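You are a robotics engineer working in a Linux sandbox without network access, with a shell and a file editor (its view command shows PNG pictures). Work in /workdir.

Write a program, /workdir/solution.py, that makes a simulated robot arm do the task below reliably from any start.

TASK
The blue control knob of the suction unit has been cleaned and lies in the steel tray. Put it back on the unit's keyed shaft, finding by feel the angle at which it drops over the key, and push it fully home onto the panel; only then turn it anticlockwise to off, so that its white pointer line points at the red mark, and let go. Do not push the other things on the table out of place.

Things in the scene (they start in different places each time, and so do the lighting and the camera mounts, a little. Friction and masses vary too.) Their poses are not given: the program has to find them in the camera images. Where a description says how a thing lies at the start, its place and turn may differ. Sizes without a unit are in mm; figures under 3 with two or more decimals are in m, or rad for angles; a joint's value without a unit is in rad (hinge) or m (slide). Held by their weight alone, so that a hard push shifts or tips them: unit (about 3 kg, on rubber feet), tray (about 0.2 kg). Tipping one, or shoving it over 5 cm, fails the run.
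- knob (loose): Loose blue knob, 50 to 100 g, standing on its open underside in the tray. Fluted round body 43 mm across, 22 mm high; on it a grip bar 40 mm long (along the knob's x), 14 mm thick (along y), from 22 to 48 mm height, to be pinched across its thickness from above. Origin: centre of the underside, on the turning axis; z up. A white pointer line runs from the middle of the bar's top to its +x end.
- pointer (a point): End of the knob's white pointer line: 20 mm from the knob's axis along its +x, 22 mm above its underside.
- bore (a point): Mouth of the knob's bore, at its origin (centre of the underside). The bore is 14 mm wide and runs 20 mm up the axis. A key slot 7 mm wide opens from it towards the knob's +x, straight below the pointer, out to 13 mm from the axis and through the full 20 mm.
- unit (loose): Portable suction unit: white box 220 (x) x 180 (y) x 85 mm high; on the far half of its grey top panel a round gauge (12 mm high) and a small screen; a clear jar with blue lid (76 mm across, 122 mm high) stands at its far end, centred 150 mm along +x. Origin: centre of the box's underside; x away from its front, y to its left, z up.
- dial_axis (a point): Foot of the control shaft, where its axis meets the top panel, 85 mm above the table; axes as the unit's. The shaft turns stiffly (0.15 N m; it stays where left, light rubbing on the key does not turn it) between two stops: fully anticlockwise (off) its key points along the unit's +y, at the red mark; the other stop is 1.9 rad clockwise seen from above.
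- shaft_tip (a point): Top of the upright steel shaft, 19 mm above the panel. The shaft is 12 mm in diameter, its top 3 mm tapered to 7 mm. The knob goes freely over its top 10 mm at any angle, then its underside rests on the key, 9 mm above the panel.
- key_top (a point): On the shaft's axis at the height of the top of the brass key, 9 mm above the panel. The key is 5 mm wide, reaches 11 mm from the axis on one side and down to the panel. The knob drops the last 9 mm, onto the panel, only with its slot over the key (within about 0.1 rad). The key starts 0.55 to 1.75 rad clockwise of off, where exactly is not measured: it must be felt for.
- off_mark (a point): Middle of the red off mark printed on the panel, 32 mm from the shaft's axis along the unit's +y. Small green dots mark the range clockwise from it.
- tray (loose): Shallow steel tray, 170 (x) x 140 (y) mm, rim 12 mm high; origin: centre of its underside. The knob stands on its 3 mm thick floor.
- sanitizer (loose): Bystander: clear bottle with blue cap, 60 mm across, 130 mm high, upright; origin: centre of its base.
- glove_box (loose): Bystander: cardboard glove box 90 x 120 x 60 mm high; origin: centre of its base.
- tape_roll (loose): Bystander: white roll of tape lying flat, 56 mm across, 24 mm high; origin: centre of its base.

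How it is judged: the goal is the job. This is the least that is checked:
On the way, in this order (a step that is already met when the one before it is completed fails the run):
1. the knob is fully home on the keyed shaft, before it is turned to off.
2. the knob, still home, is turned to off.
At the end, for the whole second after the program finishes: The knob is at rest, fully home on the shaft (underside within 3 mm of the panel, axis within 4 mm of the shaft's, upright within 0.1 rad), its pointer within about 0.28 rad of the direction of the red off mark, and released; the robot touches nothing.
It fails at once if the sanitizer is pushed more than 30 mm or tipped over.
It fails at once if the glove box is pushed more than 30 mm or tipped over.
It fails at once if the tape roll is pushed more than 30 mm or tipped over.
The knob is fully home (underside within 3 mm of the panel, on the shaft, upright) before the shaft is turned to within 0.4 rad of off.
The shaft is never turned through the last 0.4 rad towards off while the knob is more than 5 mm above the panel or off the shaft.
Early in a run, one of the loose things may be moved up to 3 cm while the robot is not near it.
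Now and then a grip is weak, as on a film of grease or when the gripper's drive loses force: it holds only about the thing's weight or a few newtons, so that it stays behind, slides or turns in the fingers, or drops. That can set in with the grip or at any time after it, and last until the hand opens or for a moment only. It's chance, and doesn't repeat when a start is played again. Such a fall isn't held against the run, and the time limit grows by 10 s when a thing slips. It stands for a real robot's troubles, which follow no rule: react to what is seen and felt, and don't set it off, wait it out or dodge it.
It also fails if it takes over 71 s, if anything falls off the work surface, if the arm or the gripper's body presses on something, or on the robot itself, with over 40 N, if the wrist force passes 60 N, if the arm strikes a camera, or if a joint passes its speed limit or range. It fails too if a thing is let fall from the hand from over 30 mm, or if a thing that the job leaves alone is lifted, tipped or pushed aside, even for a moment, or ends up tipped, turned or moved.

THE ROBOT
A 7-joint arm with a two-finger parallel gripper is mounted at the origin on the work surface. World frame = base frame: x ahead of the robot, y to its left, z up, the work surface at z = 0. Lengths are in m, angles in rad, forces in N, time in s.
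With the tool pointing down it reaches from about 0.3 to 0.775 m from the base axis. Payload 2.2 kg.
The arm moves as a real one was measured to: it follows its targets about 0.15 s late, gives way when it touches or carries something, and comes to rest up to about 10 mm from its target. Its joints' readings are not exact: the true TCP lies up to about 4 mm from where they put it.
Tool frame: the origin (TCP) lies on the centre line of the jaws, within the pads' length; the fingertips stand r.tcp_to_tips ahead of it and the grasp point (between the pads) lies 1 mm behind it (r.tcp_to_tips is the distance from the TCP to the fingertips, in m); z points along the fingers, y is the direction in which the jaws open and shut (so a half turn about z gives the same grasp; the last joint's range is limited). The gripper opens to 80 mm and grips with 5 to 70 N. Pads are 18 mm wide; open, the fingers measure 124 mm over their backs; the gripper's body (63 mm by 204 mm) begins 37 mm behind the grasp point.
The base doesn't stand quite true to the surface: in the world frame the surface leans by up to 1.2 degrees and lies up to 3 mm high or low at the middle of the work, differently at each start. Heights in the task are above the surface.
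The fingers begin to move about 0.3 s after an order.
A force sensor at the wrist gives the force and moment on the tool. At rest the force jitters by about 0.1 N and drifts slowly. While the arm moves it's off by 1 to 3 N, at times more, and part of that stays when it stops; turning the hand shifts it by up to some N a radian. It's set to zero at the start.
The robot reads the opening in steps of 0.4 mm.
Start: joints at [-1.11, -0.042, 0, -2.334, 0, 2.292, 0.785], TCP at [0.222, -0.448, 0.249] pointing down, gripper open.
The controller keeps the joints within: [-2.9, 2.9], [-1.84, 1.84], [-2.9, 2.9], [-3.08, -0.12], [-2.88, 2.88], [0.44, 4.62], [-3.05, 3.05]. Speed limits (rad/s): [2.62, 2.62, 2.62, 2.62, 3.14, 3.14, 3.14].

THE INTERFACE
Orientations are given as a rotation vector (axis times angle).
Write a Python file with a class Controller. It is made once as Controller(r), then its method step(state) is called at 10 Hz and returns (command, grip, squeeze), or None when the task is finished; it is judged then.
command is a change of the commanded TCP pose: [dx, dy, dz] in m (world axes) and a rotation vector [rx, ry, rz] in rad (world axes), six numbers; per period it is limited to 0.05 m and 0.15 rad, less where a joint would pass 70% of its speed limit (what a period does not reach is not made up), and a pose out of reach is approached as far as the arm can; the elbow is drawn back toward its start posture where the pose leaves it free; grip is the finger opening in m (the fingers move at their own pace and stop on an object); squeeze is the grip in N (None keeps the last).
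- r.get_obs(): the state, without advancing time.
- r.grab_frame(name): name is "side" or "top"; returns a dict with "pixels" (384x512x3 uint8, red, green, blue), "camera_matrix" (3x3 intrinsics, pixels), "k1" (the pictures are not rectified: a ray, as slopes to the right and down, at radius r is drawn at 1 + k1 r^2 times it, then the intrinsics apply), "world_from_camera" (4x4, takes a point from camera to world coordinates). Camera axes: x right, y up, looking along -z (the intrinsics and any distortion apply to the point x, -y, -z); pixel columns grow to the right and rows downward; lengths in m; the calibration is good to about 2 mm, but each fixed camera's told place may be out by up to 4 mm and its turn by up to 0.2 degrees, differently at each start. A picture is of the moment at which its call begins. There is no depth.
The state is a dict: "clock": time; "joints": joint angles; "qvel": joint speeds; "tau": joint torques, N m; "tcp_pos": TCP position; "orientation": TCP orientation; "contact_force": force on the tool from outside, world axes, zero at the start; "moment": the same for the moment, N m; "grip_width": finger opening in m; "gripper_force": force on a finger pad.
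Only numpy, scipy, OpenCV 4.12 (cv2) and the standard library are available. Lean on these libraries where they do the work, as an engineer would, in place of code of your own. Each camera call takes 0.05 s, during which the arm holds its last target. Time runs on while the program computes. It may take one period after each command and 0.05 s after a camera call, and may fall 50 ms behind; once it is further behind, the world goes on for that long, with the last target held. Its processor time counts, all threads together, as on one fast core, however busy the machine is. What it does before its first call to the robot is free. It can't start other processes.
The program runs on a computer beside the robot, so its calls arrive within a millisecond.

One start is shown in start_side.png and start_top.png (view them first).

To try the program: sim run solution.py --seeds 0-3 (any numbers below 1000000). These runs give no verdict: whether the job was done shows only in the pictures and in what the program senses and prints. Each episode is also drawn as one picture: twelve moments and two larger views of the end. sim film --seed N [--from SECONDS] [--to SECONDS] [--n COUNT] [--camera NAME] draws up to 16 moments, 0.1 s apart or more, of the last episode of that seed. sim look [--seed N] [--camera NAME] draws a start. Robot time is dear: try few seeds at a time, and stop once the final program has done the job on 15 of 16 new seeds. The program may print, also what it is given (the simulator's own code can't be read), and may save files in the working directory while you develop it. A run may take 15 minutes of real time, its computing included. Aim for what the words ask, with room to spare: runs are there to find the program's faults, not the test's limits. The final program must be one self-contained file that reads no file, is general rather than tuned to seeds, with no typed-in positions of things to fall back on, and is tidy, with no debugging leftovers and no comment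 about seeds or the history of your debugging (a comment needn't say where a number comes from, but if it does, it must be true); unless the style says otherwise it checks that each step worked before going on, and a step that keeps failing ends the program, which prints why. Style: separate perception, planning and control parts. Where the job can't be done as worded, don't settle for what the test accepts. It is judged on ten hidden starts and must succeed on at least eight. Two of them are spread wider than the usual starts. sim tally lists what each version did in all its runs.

View /workdir/start_side.png

View /workdir/start_top.png

```bash
cd /workdir; ls -la; sim --help; nproc; python3 -c "import cv2,scipy,numpy;print(cv2.__version__,scipy.__version__,numpy.__version__)"
```

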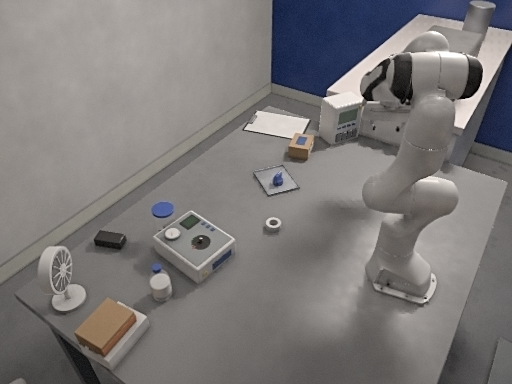

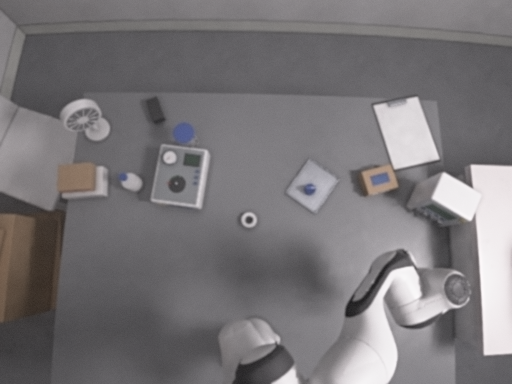

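```text
total 484
drwxr-xr-x  3 agent agent   4096 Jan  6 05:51 .
drwxr-xr-x 23 root  root    4096 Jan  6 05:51 ..
drwxr-xr-x  2 agent agent   4096 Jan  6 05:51 pics
-rw-r--r--  1 agent agent 251430 Jan  1  1970 start_side.png
-rw-r--r--  1 agent agent 227283 Jan  1  1970 start_top.png
usage: sim [-h] {run,look,film,tally} ...

positional arguments:
  {run,look,film,tally}

options:
  -h, --help            show this help message and exit
4
4.12.0 1.16.1 2.3.5
```

```bash
cd /workdir; for c in run look film tally; do sim $c --help; done; ls pics; python3 -c "
import cv2
for n,b in (('top',(130,110,350,240)),('side',(130,150,320,310))):
    im=cv2.imread(f'start_{n}.png');print(im.shape)
    cv2.imwrite(f'/tmp/z_{n}.png',cv2.resize(im[b[1]:b[3],b[0]:b[2]],None,fx=6,fy=6,interpolation=cv2.INTER_CUBIC))
"; pip list 2>/dev/null
```

View /tmp/z_top.png

View /tmp/z_side.png

```text
usage: sim run [-h] [--seeds SEEDS] [--film] program

positional arguments:
  program

options:
  -h, --help     show this help message and exit
  --seeds SEEDS
  --film
usage: sim look [-h] [--seed SEED] [--camera CAMERA]

options:
  -h, --help       show this help message and exit
  --seed SEED
  --camera CAMERA
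usage: sim film [-h] [--seed SEED] [--from START] [--to STOP] [--n N]
                [--camera CAMERA]

options:
  -h, --help       show this help message and exit
  --seed SEED
  --from START
  --to STOP
  --n N
  --camera CAMERA
usage: sim tally [-h] [program]

positional arguments:
  program

options:
  -h, --help  show this help message and exit
(384, 512, 3)
(384, 512, 3)
```

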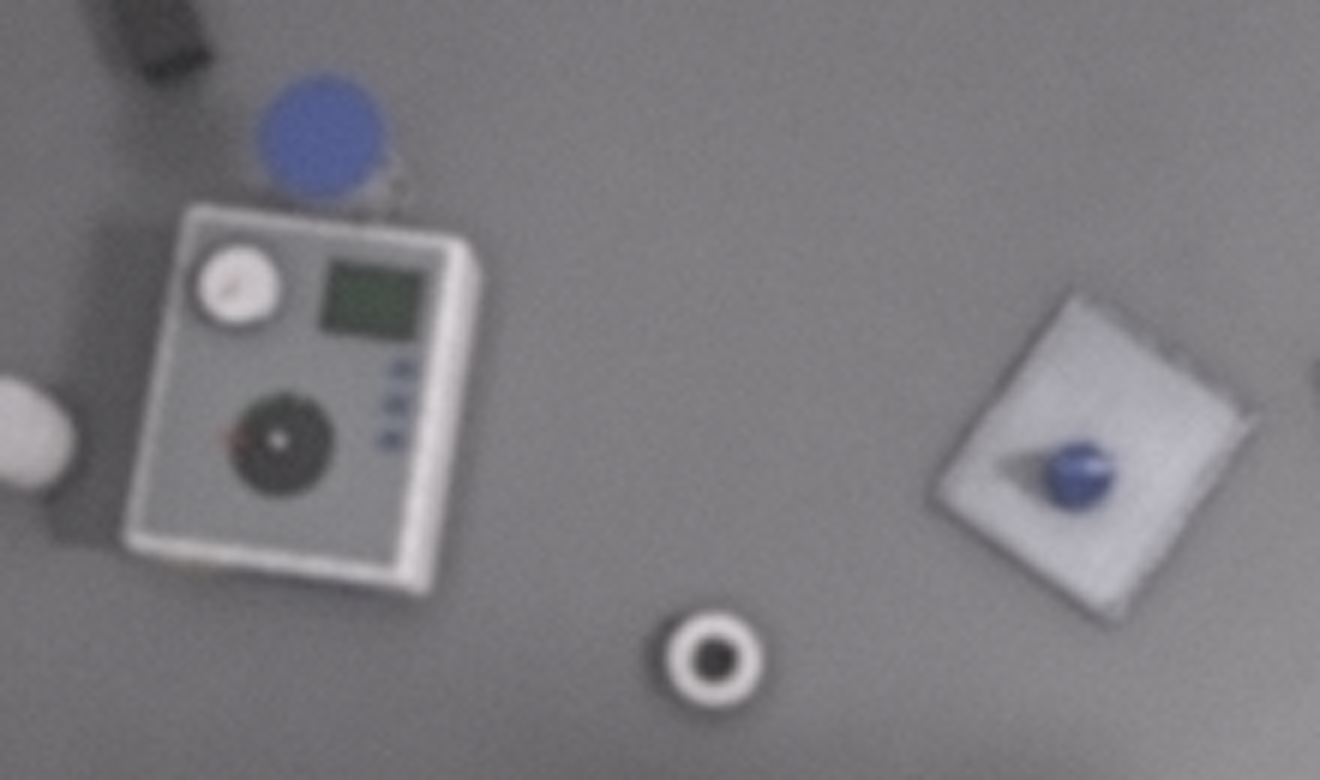

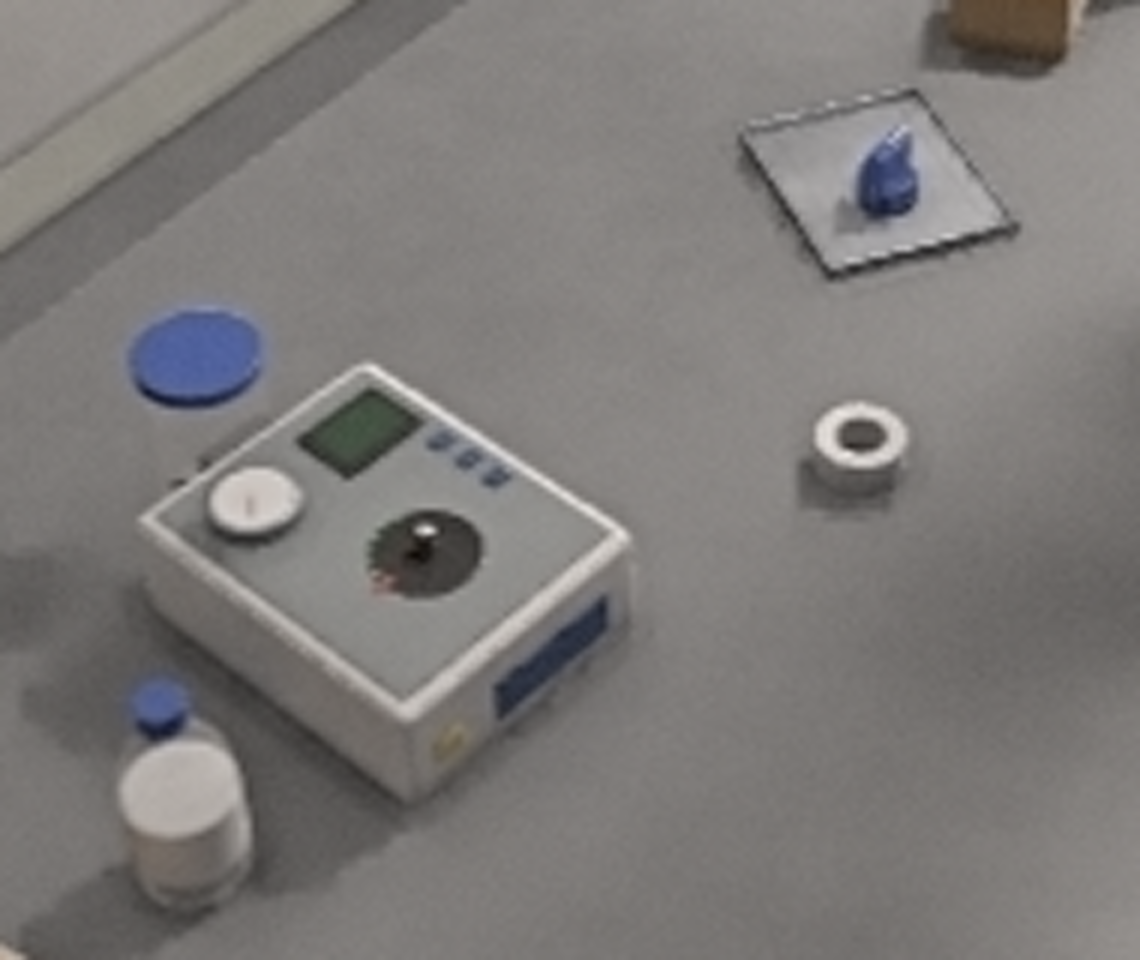

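```bash
cd /workdir; mkdir -p dev data; cat > dev/cap.py <<'E'
import pickle,time,os,numpy as np
class Controller:
    def __init__(s,r):
        s.r=r
        print([a for a in dir(r) if not a.startswith('_')], r.tcp_to_tips)
    def step(s,st):
        fr={n:[s.r.grab_frame(n) for _ in range(6)] for n in('top','side')}
        k=len([f for f in os.listdir('/workdir/data') if f.startswith('cap')])
        pickle.dump((st,fr),open(f'/workdir/data/cap{time.time_ns()}.pkl','wb'))
        print(st)
        for n in fr: print(n,{k:np.round(v,4).tolist() for k,v in fr[n][0].items() if k!='pixels'})
        return None
E
time sim run dev/cap.py --seeds 0-1; sim look --seed 2; ls pics data
```

```text
seed 0: ran (1.9 s)
  peaks (forces smoothed over 0.04 s; joint_speed as a share of its limit): {'wrist_N': 0.04, 'joint_speed': 0.0}
  printed:
    ['Unreachable', 'get_obs', 'grab_frame', 'tcp_to_tips'] 0.008
    {'clock': 0.0, 'joints': array([-1.11010892e+00, -4.25852674e-02,  1.17178763e-04, -2.33720670e+00,
           -7.21213505e-08,  2.29222273e+00,  7.85416890e-01]), 'qvel': array([-0.00331066, -0.00149327, -0.00273493, -0.00044352,  0.00121335,
            0.00518265,  0.00079286]), 'tau': array([ -0.12898493, -26.75559319,  -0.1662354 ,  21.44687157,
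             0.47893247,   2.47530244,   0.04020942]), 'tcp_pos': array([ 0.22181123, -0.44679467,  0.24832455]), 'orientation': array([-2.66895932,  1.65479217,  0.00320523]), 'contact_force': array([0., 0., 0.]), 'moment': array([-0.00160423, -0.00103768, -0.00241302]), 'gripper_force': 0.0, 'grip_width': 0.080514}
    top {'camera_matrix': [[331.2719, 0.0, 256.0062], [0.0, 331.2719, 190.4053], [0.0, 0.0, 1.0]], 'k1': -0.0903, 'world_from_camera': [[-0.0232, 0.9774, -0.2103, 0.2769], [-0.9996, -0.0255, -0.008, -0.0255], [-0.0132, 0.21, 0.9776, 1.2498], [0.0, 0.0, 0.0, 1.0]]}
    side {'camera_matrix': [[421.4553, 0.0, 252.7412], [0.0, 421.4553, 195.4468], [0.0, 0.0, 1.0]], 'k1': -0.0344, 'world_from_camera': [[-0.8122, 0.3842, -0.4389, -0.1554], [-0.5833, -0.5255, 0.6194, 0.9489], [0.0074, 0.7591, 0.6509, 1.0999], [0.0, 0.0, 0.0, 1.0]]}
seed 1: ran (1.9 s)
  peaks (forces smoothed over 0.04 s; joint_speed as a share of its limit): {'wrist_N': 0.04, 'joint_speed': 0.0}
  printed:
    ['Unreachable', 'get_obs', 'grab_frame', 'tcp_to_tips'] 0.008
    {'clock': 0.0, 'joints': array([-1.11009818e+00, -4.25757211e-02,  1.02075660e-04, -2.33721891e+00,
            3.06458651e-06,  2.29225341e+00,  7.85395522e-01]), 'qvel': array([-0.00278616,  0.00013654,  0.00354472,  0.00368063,  0.00238289,
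            0.00279898,  0.00095793]), 'tau': array([  0.41205195, -26.83331819,   0.39045149,  21.41033398,
             0.47378935,   2.47020405,   0.03999395]), 'tcp_pos': array([ 0.22180995, -0.44679613,  0.24831722]), 'orientation': array([-2.66897351,  1.65477335,  0.00319083]), 'contact_force': array([0., 0., 0.]), 'moment': array([ 0.00238119, -0.00544806,  0.00161186]), 'gripper_force': 0.0, 'grip_width': 0.080514}
    top {'camera_matrix': [[331.2719, 0.0, 256.0062], [0.0, 331.2719, 190.4053], [0.0, 0.0, 1.0]], 'k1': -0.0903, 'world_from_camera': [[-0.0393, 0.9787, -0.2017, 0.2826], [-0.9992, -0.0398, 0.0015, -0.0004], [-0.0065, 0.2016, 0.9795, 1.2738], [0.0, 0.0, 0.0, 1.0]]}
    side {'camera_matrix': [[421.4553, 0.0, 252.7412], [0.0, 421.4553, 195.4468], [0.0, 0.0, 1.0]], 'k1': -0.0344, 'world_from_camera': [[-0.8288, 0.3647, -0.4244, -0.1379], [-0.5596, -0.5439, 0.6254, 0.9768], [-0.0028, 0.7558, 0.6548, 1.1103], [0.0, 0.0, 0.0, 1.0]]}
2 run
picture: /workdir/pics/look_1.png
data:
cap1799214752816378744.pkl
cap1799214752889547773.pkl

pics:
look_1.png

real	0m5.413s
user	0m0.036s
sys	0m0.000s
```

```bash
cd /workdir; for s in 3 4 5 6 7 8 9 10 11 12 13; do sim look --seed $s --camera top; done; ls -la pics; python3 -c "
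import cv2,glob
print([cv2.imread(f).shape for f in glob.glob('pics/*')])"; sim tally
```

View /workdir/pics/look_1.png

```text
picture: /workdir/pics/look_2.png
picture: /workdir/pics/look_3.png
picture: /workdir/pics/look_4.png
picture: /workdir/pics/look_5.png
picture: /workdir/pics/look_6.png
picture: /workdir/pics/look_7.png
picture: /workdir/pics/look_8.png
picture: /workdir/pics/look_9.png
picture: /workdir/pics/look_10.png
picture: /workdir/pics/look_11.png
picture: /workdir/pics/look_12.png
total 2724
drwxr-xr-x 2 agent agent   4096 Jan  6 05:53 .
drwxr-xr-x 5 agent agent   4096 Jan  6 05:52 ..
-rw-r--r-- 1 agent agent 246240 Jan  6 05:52 look_1.png
-rw-r--r-- 1 agent agent 231019 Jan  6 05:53 look_10.png
-rw-r--r-- 1 agent agent 229584 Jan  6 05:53 look_11.png
-rw-r--r-- 1 agent agent 227253 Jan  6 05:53 look_12.png
-rw-r--r-- 1 agent agent 227125 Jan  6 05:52 look_2.png
-rw-r--r-- 1 agent agent 231544 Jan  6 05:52 look_3.png
-rw-r--r-- 1 agent agent 228293 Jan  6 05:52 look_4.png
-rw-r--r-- 1 agent agent 221275 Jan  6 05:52 look_5.png
-rw-r--r-- 1 agent agent 231142 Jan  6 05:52 look_6.png
-rw-r--r-- 1 agent agent 225426 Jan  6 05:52 look_7.png
-rw-r--r-- 1 agent agent 228287 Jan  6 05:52 look_8.png
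-rw-r--r-- 1 agent agent 223340 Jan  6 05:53 look_9.png
[(384, 512, 3), (384, 512, 3), (384, 512, 3), (384, 512, 3), (384, 512, 3), (384, 512, 3), (384, 512, 3), (384, 512, 3), (384, 512, 3), (384, 512, 3), (384, 512, 3), (384, 512, 3)]
version 1, dev/cap.py: 2 runs, on seeds 0-1; peak wrist force 0 N, highest fall 0 mm, largest shift of a thing to be left alone 0 mm
The program as it stands hasn't run.
```

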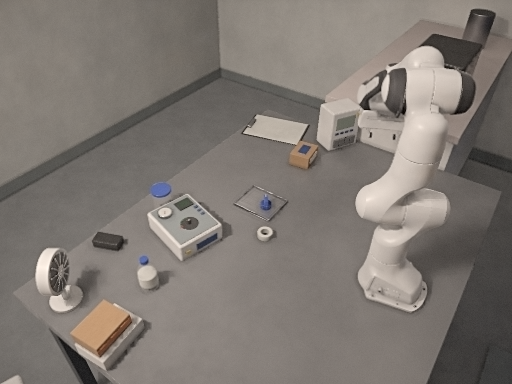

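```bash
cd /workdir; python3 -c "
import cv2,numpy as np
ims=[cv2.imread(f'pics/look_{i}.png') for i in range(2,13)]+[cv2.imread('start_top.png')]
ims=[cv2.resize(i[70:290,70:440],None,fx=1.5,fy=1.5) for i in ims]
cv2.imwrite('/tmp/m.png',np.vstack([np.hstack(ims[i*3:i*3+3]) for i in range(4)]))"
```

View /tmp/m.png

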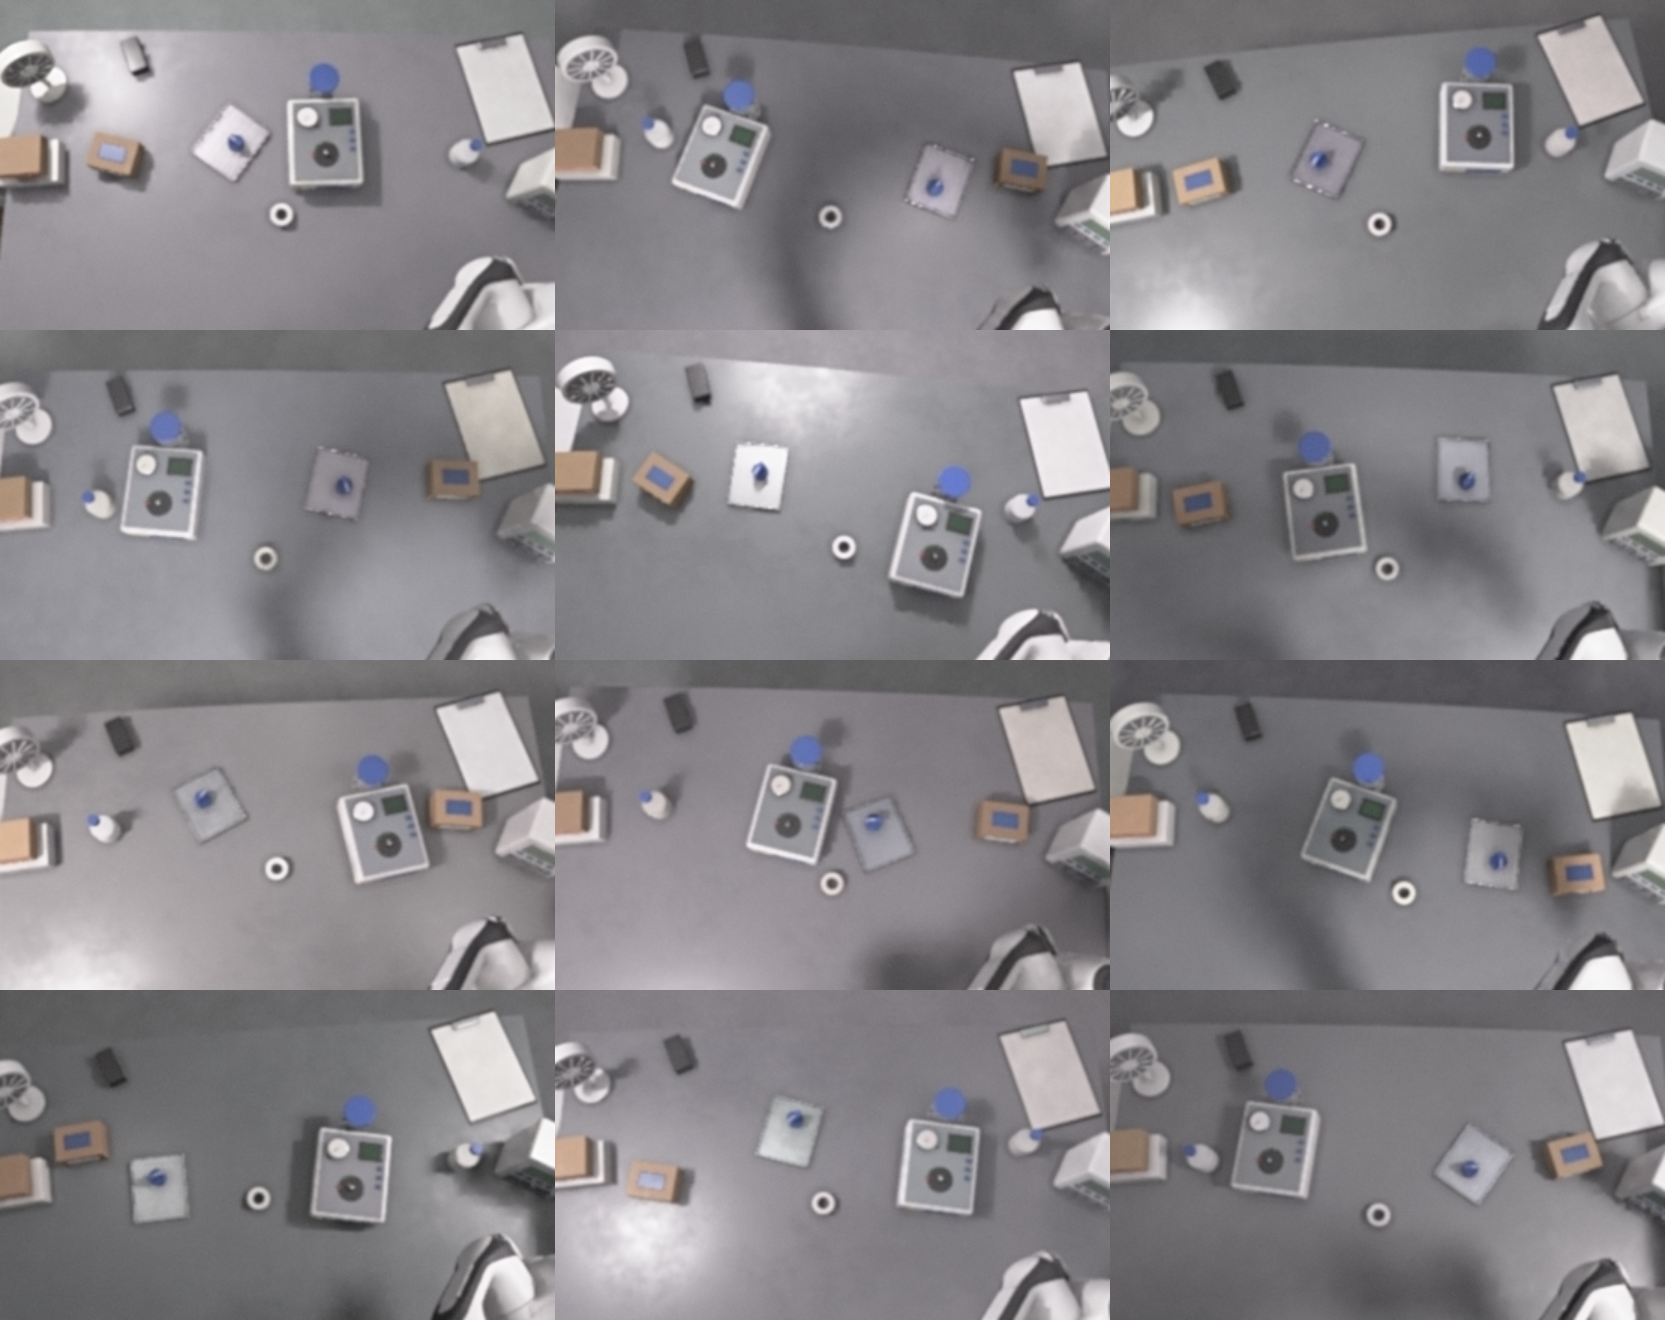

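```bash
cd /workdir; sed -i '/print/d' dev/cap.py; sim run dev/cap.py --seeds 2-13 | grep -c ran; ls data | wc -l
cat > dev/v1.py <<'E'
import pickle,glob,cv2,numpy as np
rows=[]
for f in sorted(glob.glob('data/cap*'))[:14]:
    st,fr=pickle.load(open(f,'rb'))
    print([round(float(np.std(fr[n][0]['pixels'].astype(float)-fr[n][1]['pixels']))/1.414,2) for n in fr], np.abs(fr['top'][0]['world_from_camera']-fr['top'][5]['world_from_camera']).max(), fr['top'][0]['world_from_camera'][:3,3].round(3), fr['side'][0]['world_from_camera'][:3,3].round(3))
E
python3 dev/v1.py
```

```text
12
14
[1.32, 1.59] 0.0 [ 0.283 -0.     1.274] [-0.138  0.977  1.11 ]
[1.36, 1.49] 0.0 [ 0.277 -0.025  1.25 ] [-0.155  0.949  1.1  ]
[1.41, 1.53] 0.0 [ 0.271 -0.011  1.26 ] [-0.172  0.953  1.121]
[1.38, 1.56] 0.0 [ 0.259 -0.008  1.267] [-0.198  0.977  1.075]
[1.44, 1.45] 0.0 [ 2.670e-01 -1.000e-03  1.272e+00] [-0.164  0.963  1.132]
[1.43, 1.46] 0.0 [ 0.277 -0.01   1.28 ] [-0.127  0.953  1.122]
[1.38, 1.7] 0.0 [ 0.316 -0.02   1.268] [-0.139  0.956  1.113]
[1.48, 1.5] 0.0 [0.301 0.01  1.265] [-0.133  0.966  1.126]
[1.38, 1.51] 0.0 [0.287 0.006 1.276] [-0.127  0.985  1.111]
[1.36, 1.49] 0.0 [ 0.247 -0.03   1.252] [-0.184  0.938  1.116]
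[1.51, 1.55] 0.0 [0.264 0.017 1.261] [-0.187  0.989  1.1  ]
[1.47, 1.41] 0.0 [ 2.590e-01 -1.000e-03  1.275e+00] [-0.158  0.966  1.112]
[1.42, 1.68] 0.0 [ 0.315 -0.019  1.284] [-0.123  0.97   1.142]
[1.4, 1.59] 0.0 [ 0.31  -0.012  1.277] [-0.156  0.961  1.128]
```

```bash
cd /workdir; cat > dev/common.py <<'E'
import pickle,glob,cv2,numpy as np
def caps():
    for f in sorted(glob.glob('/workdir/data/cap*')):
        yield pickle.load(open(f,'rb'))
def proj(fr,P):
    T=fr['world_from_camera'];K=fr['camera_matrix']
    c=(P-T[:3,3])@T[:3,:3]
    x=c[...,0]/-c[...,2];y=c[...,1]/c[...,2]
    d=1+fr['k1']*(x*x+y*y)
    return np.stack([K[0,0]*x*d+K[0,2],K[1,1]*y*d+K[1,2]],-1)
def ortho(fr,img,z,x0,x1,y0,y1,res):
    X,Y=np.meshgrid(np.arange(x1,x0,-res),np.arange(y1,y0,-res),indexing='ij')
    uv=proj(fr,np.stack([X,Y,X*0+z],-1)).astype(np.float32)
    return cv2.remap(img,uv[...,0],uv[...,1],cv2.INTER_CUBIC),X,Y
E
cat > dev/v2.py <<'E'
import sys;sys.path.insert(0,'dev')
from common import *
tiles=[];ut=[]
for st,fr in caps():
    im={n:np.mean([f['pixels'] for f in fr[n]],0).astype(np.float32) for n in fr}
    o,X,Y=ortho(fr['top'][0],im['top'],.03,.3,.8,-.5,.5,.002)
    b=(o[...,2]-(o[...,0]+o[...,1])/2)
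    n,l,s,c=cv2.connectedComponentsWithStats((b>25).astype(np.uint8))
    cand=[(s[i,4]*4,X[int(c[i,1]),0],Y[0,int(c[i,0])],b[l==i].max()) for i in range(1,n) if s[i,4]>50]
    print(np.round(cand,3).tolist())
    k=min([q for q in cand if abs(q[2])<.33 and 1200<q[0]<2600],key=lambda q:abs(q[2]))
    t=[]
    for n in im:
        u,v=proj(fr[n][0],np.array([k[1],k[2],.03])).astype(int)
        t.append(cv2.resize(im[n][v-12:v+13,u-12:u+13],None,fx=9,fy=9,interpolation=cv2.INTER_NEAREST))
    tiles.append(np.vstack(t))
cv2.imwrite('/tmp/m.png',np.vstack([np.hstack(tiles[:7]),np.hstack(tiles[7:14])])[...,::-1]*1.2)
E
python3 dev/v2.py
```

View /tmp/m.png

```text
[[6872.0, 0.668, -0.132, 91.321], [1680.0, 0.55, -0.43, 51.576], [2068.0, 0.5, 0.34, 82.139]]
Traceback (most recent call last):
  File "/workdir/dev/v2.py", line 11, in <module>
    k=min([q for q in cand if abs(q[2])<.33 and 1200<q[0]<2600],key=lambda q:abs(q[2]))
ValueError: min() iterable argument is empty
```

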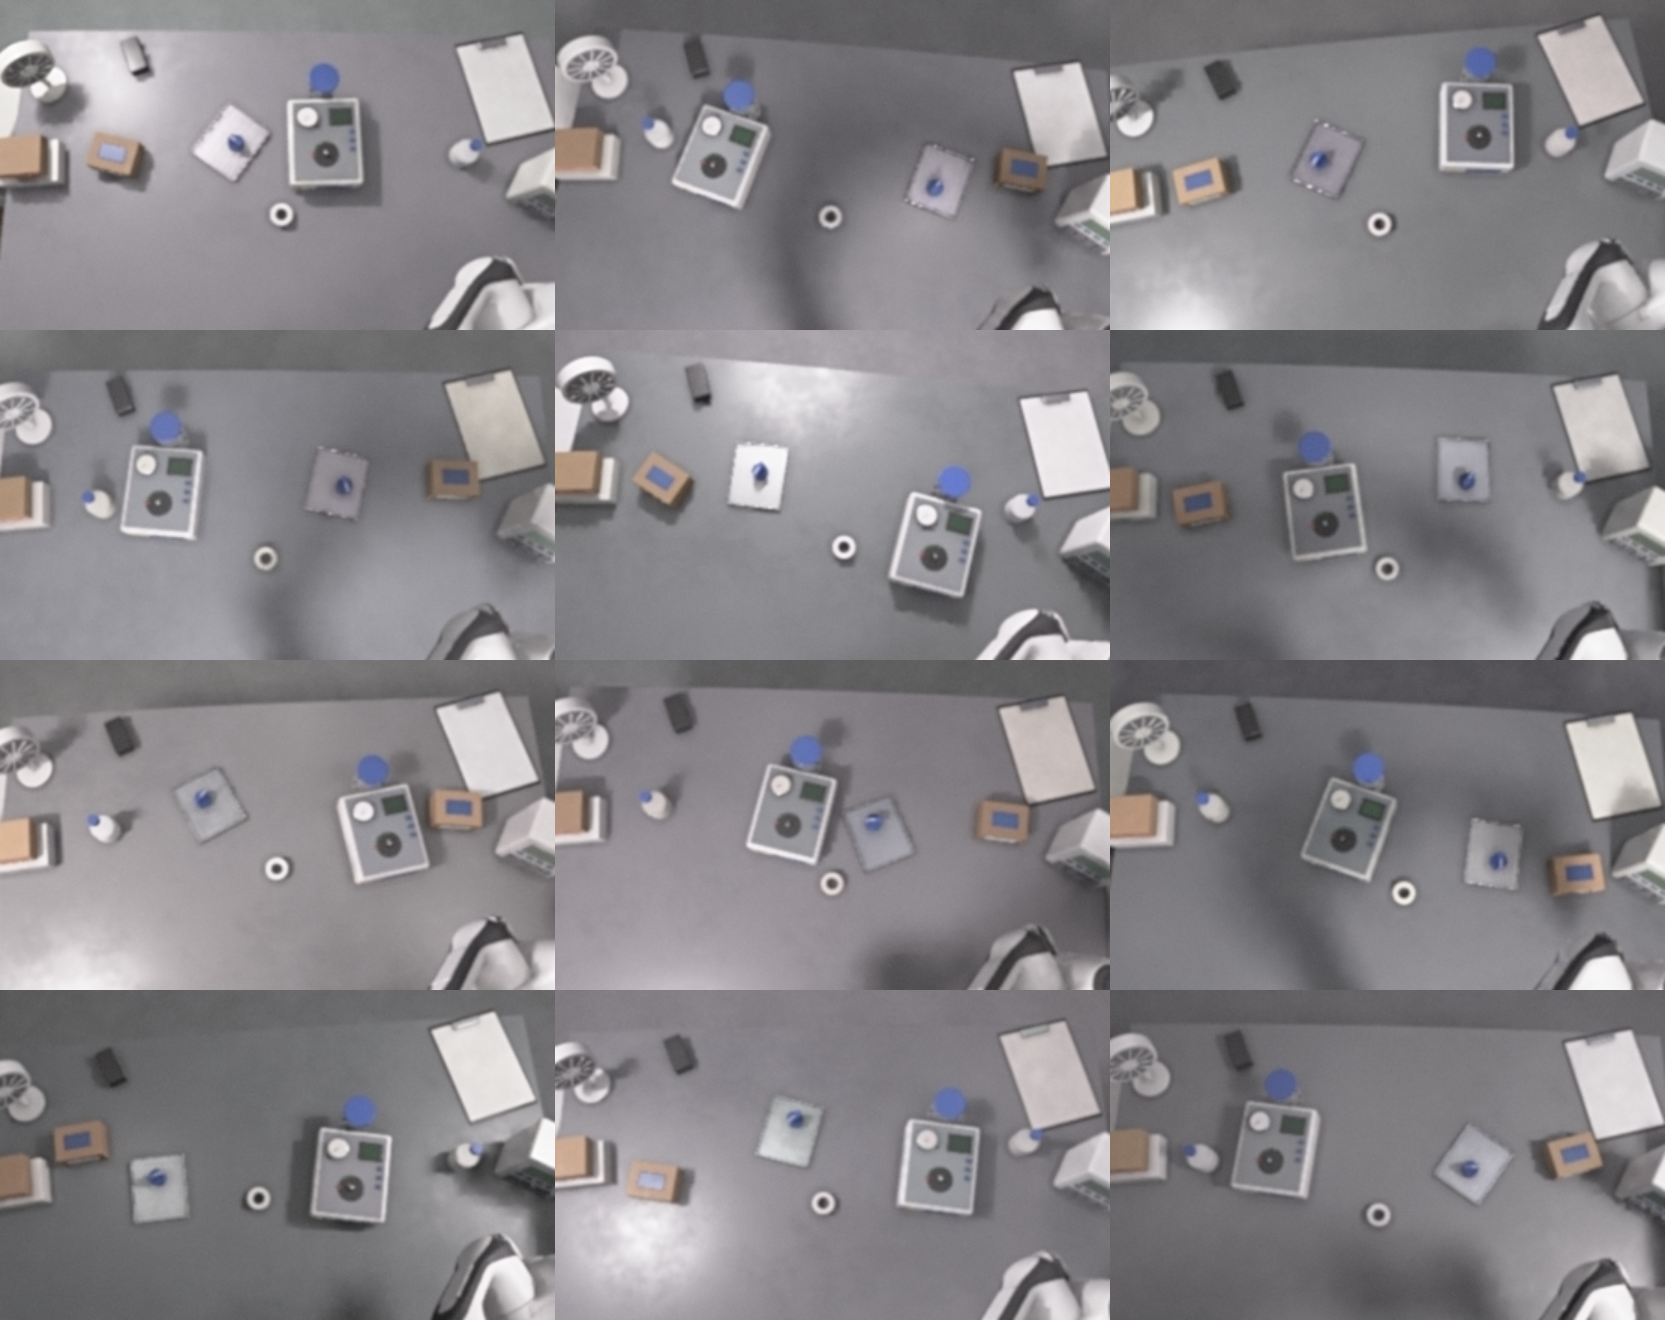

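```bash
cd /workdir; sed -i 's/abs(q\[2\])<.33/abs(q[2])<.4/' dev/v2.py; python3 dev/v2.py
```

View /tmp/m.png

```text
[[6872.0, 0.668, -0.132, 91.321], [1680.0, 0.55, -0.43, 51.576], [2068.0, 0.5, 0.34, 82.139]]
[[6844.0, 0.708, 0.21, 88.869], [1764.0, 0.69, -0.12, 51.081], [376.0, 0.602, -0.492, 61.546], [1828.0, 0.564, 0.474, 63.886]]
[[888.0, 0.794, -0.284, 69.068], [1736.0, 0.606, 0.164, 55.843], [556.0, 0.61, -0.49, 61.533], [1676.0, 0.586, 0.476, 58.912]]
[[3064.0, 0.784, -0.098, 73.02], [396.0, 0.626, -0.49, 50.663], [1224.0, 0.618, 0.13, 53.725], [1400.0, 0.586, 0.454, 38.004]]
[[280.0, 0.646, 0.496, 47.136], [1352.0, 0.564, -0.456, 41.644], [1292.0, 0.518, -0.076, 54.515]]
[[6508.0, 0.756, 0.282, 71.174], [876.0, 0.622, -0.48, 35.21], [1512.0, 0.546, -0.254, 56.599]]
[[5992.0, 0.764, 0.288, 70.655], [484.0, 0.64, -0.472, 27.35], [808.0, 0.616, -0.178, 36.051], [928.0, 0.576, 0.482, 62.569]]
Traceback (most recent call last):
  File "/workdir/dev/v2.py", line 11, in <module>
    k=min([q for q in cand if abs(q[2])<.4 and 1200<q[0]<2600],key=lambda q:abs(q[2]))
ValueError: min() iterable argument is empty
```

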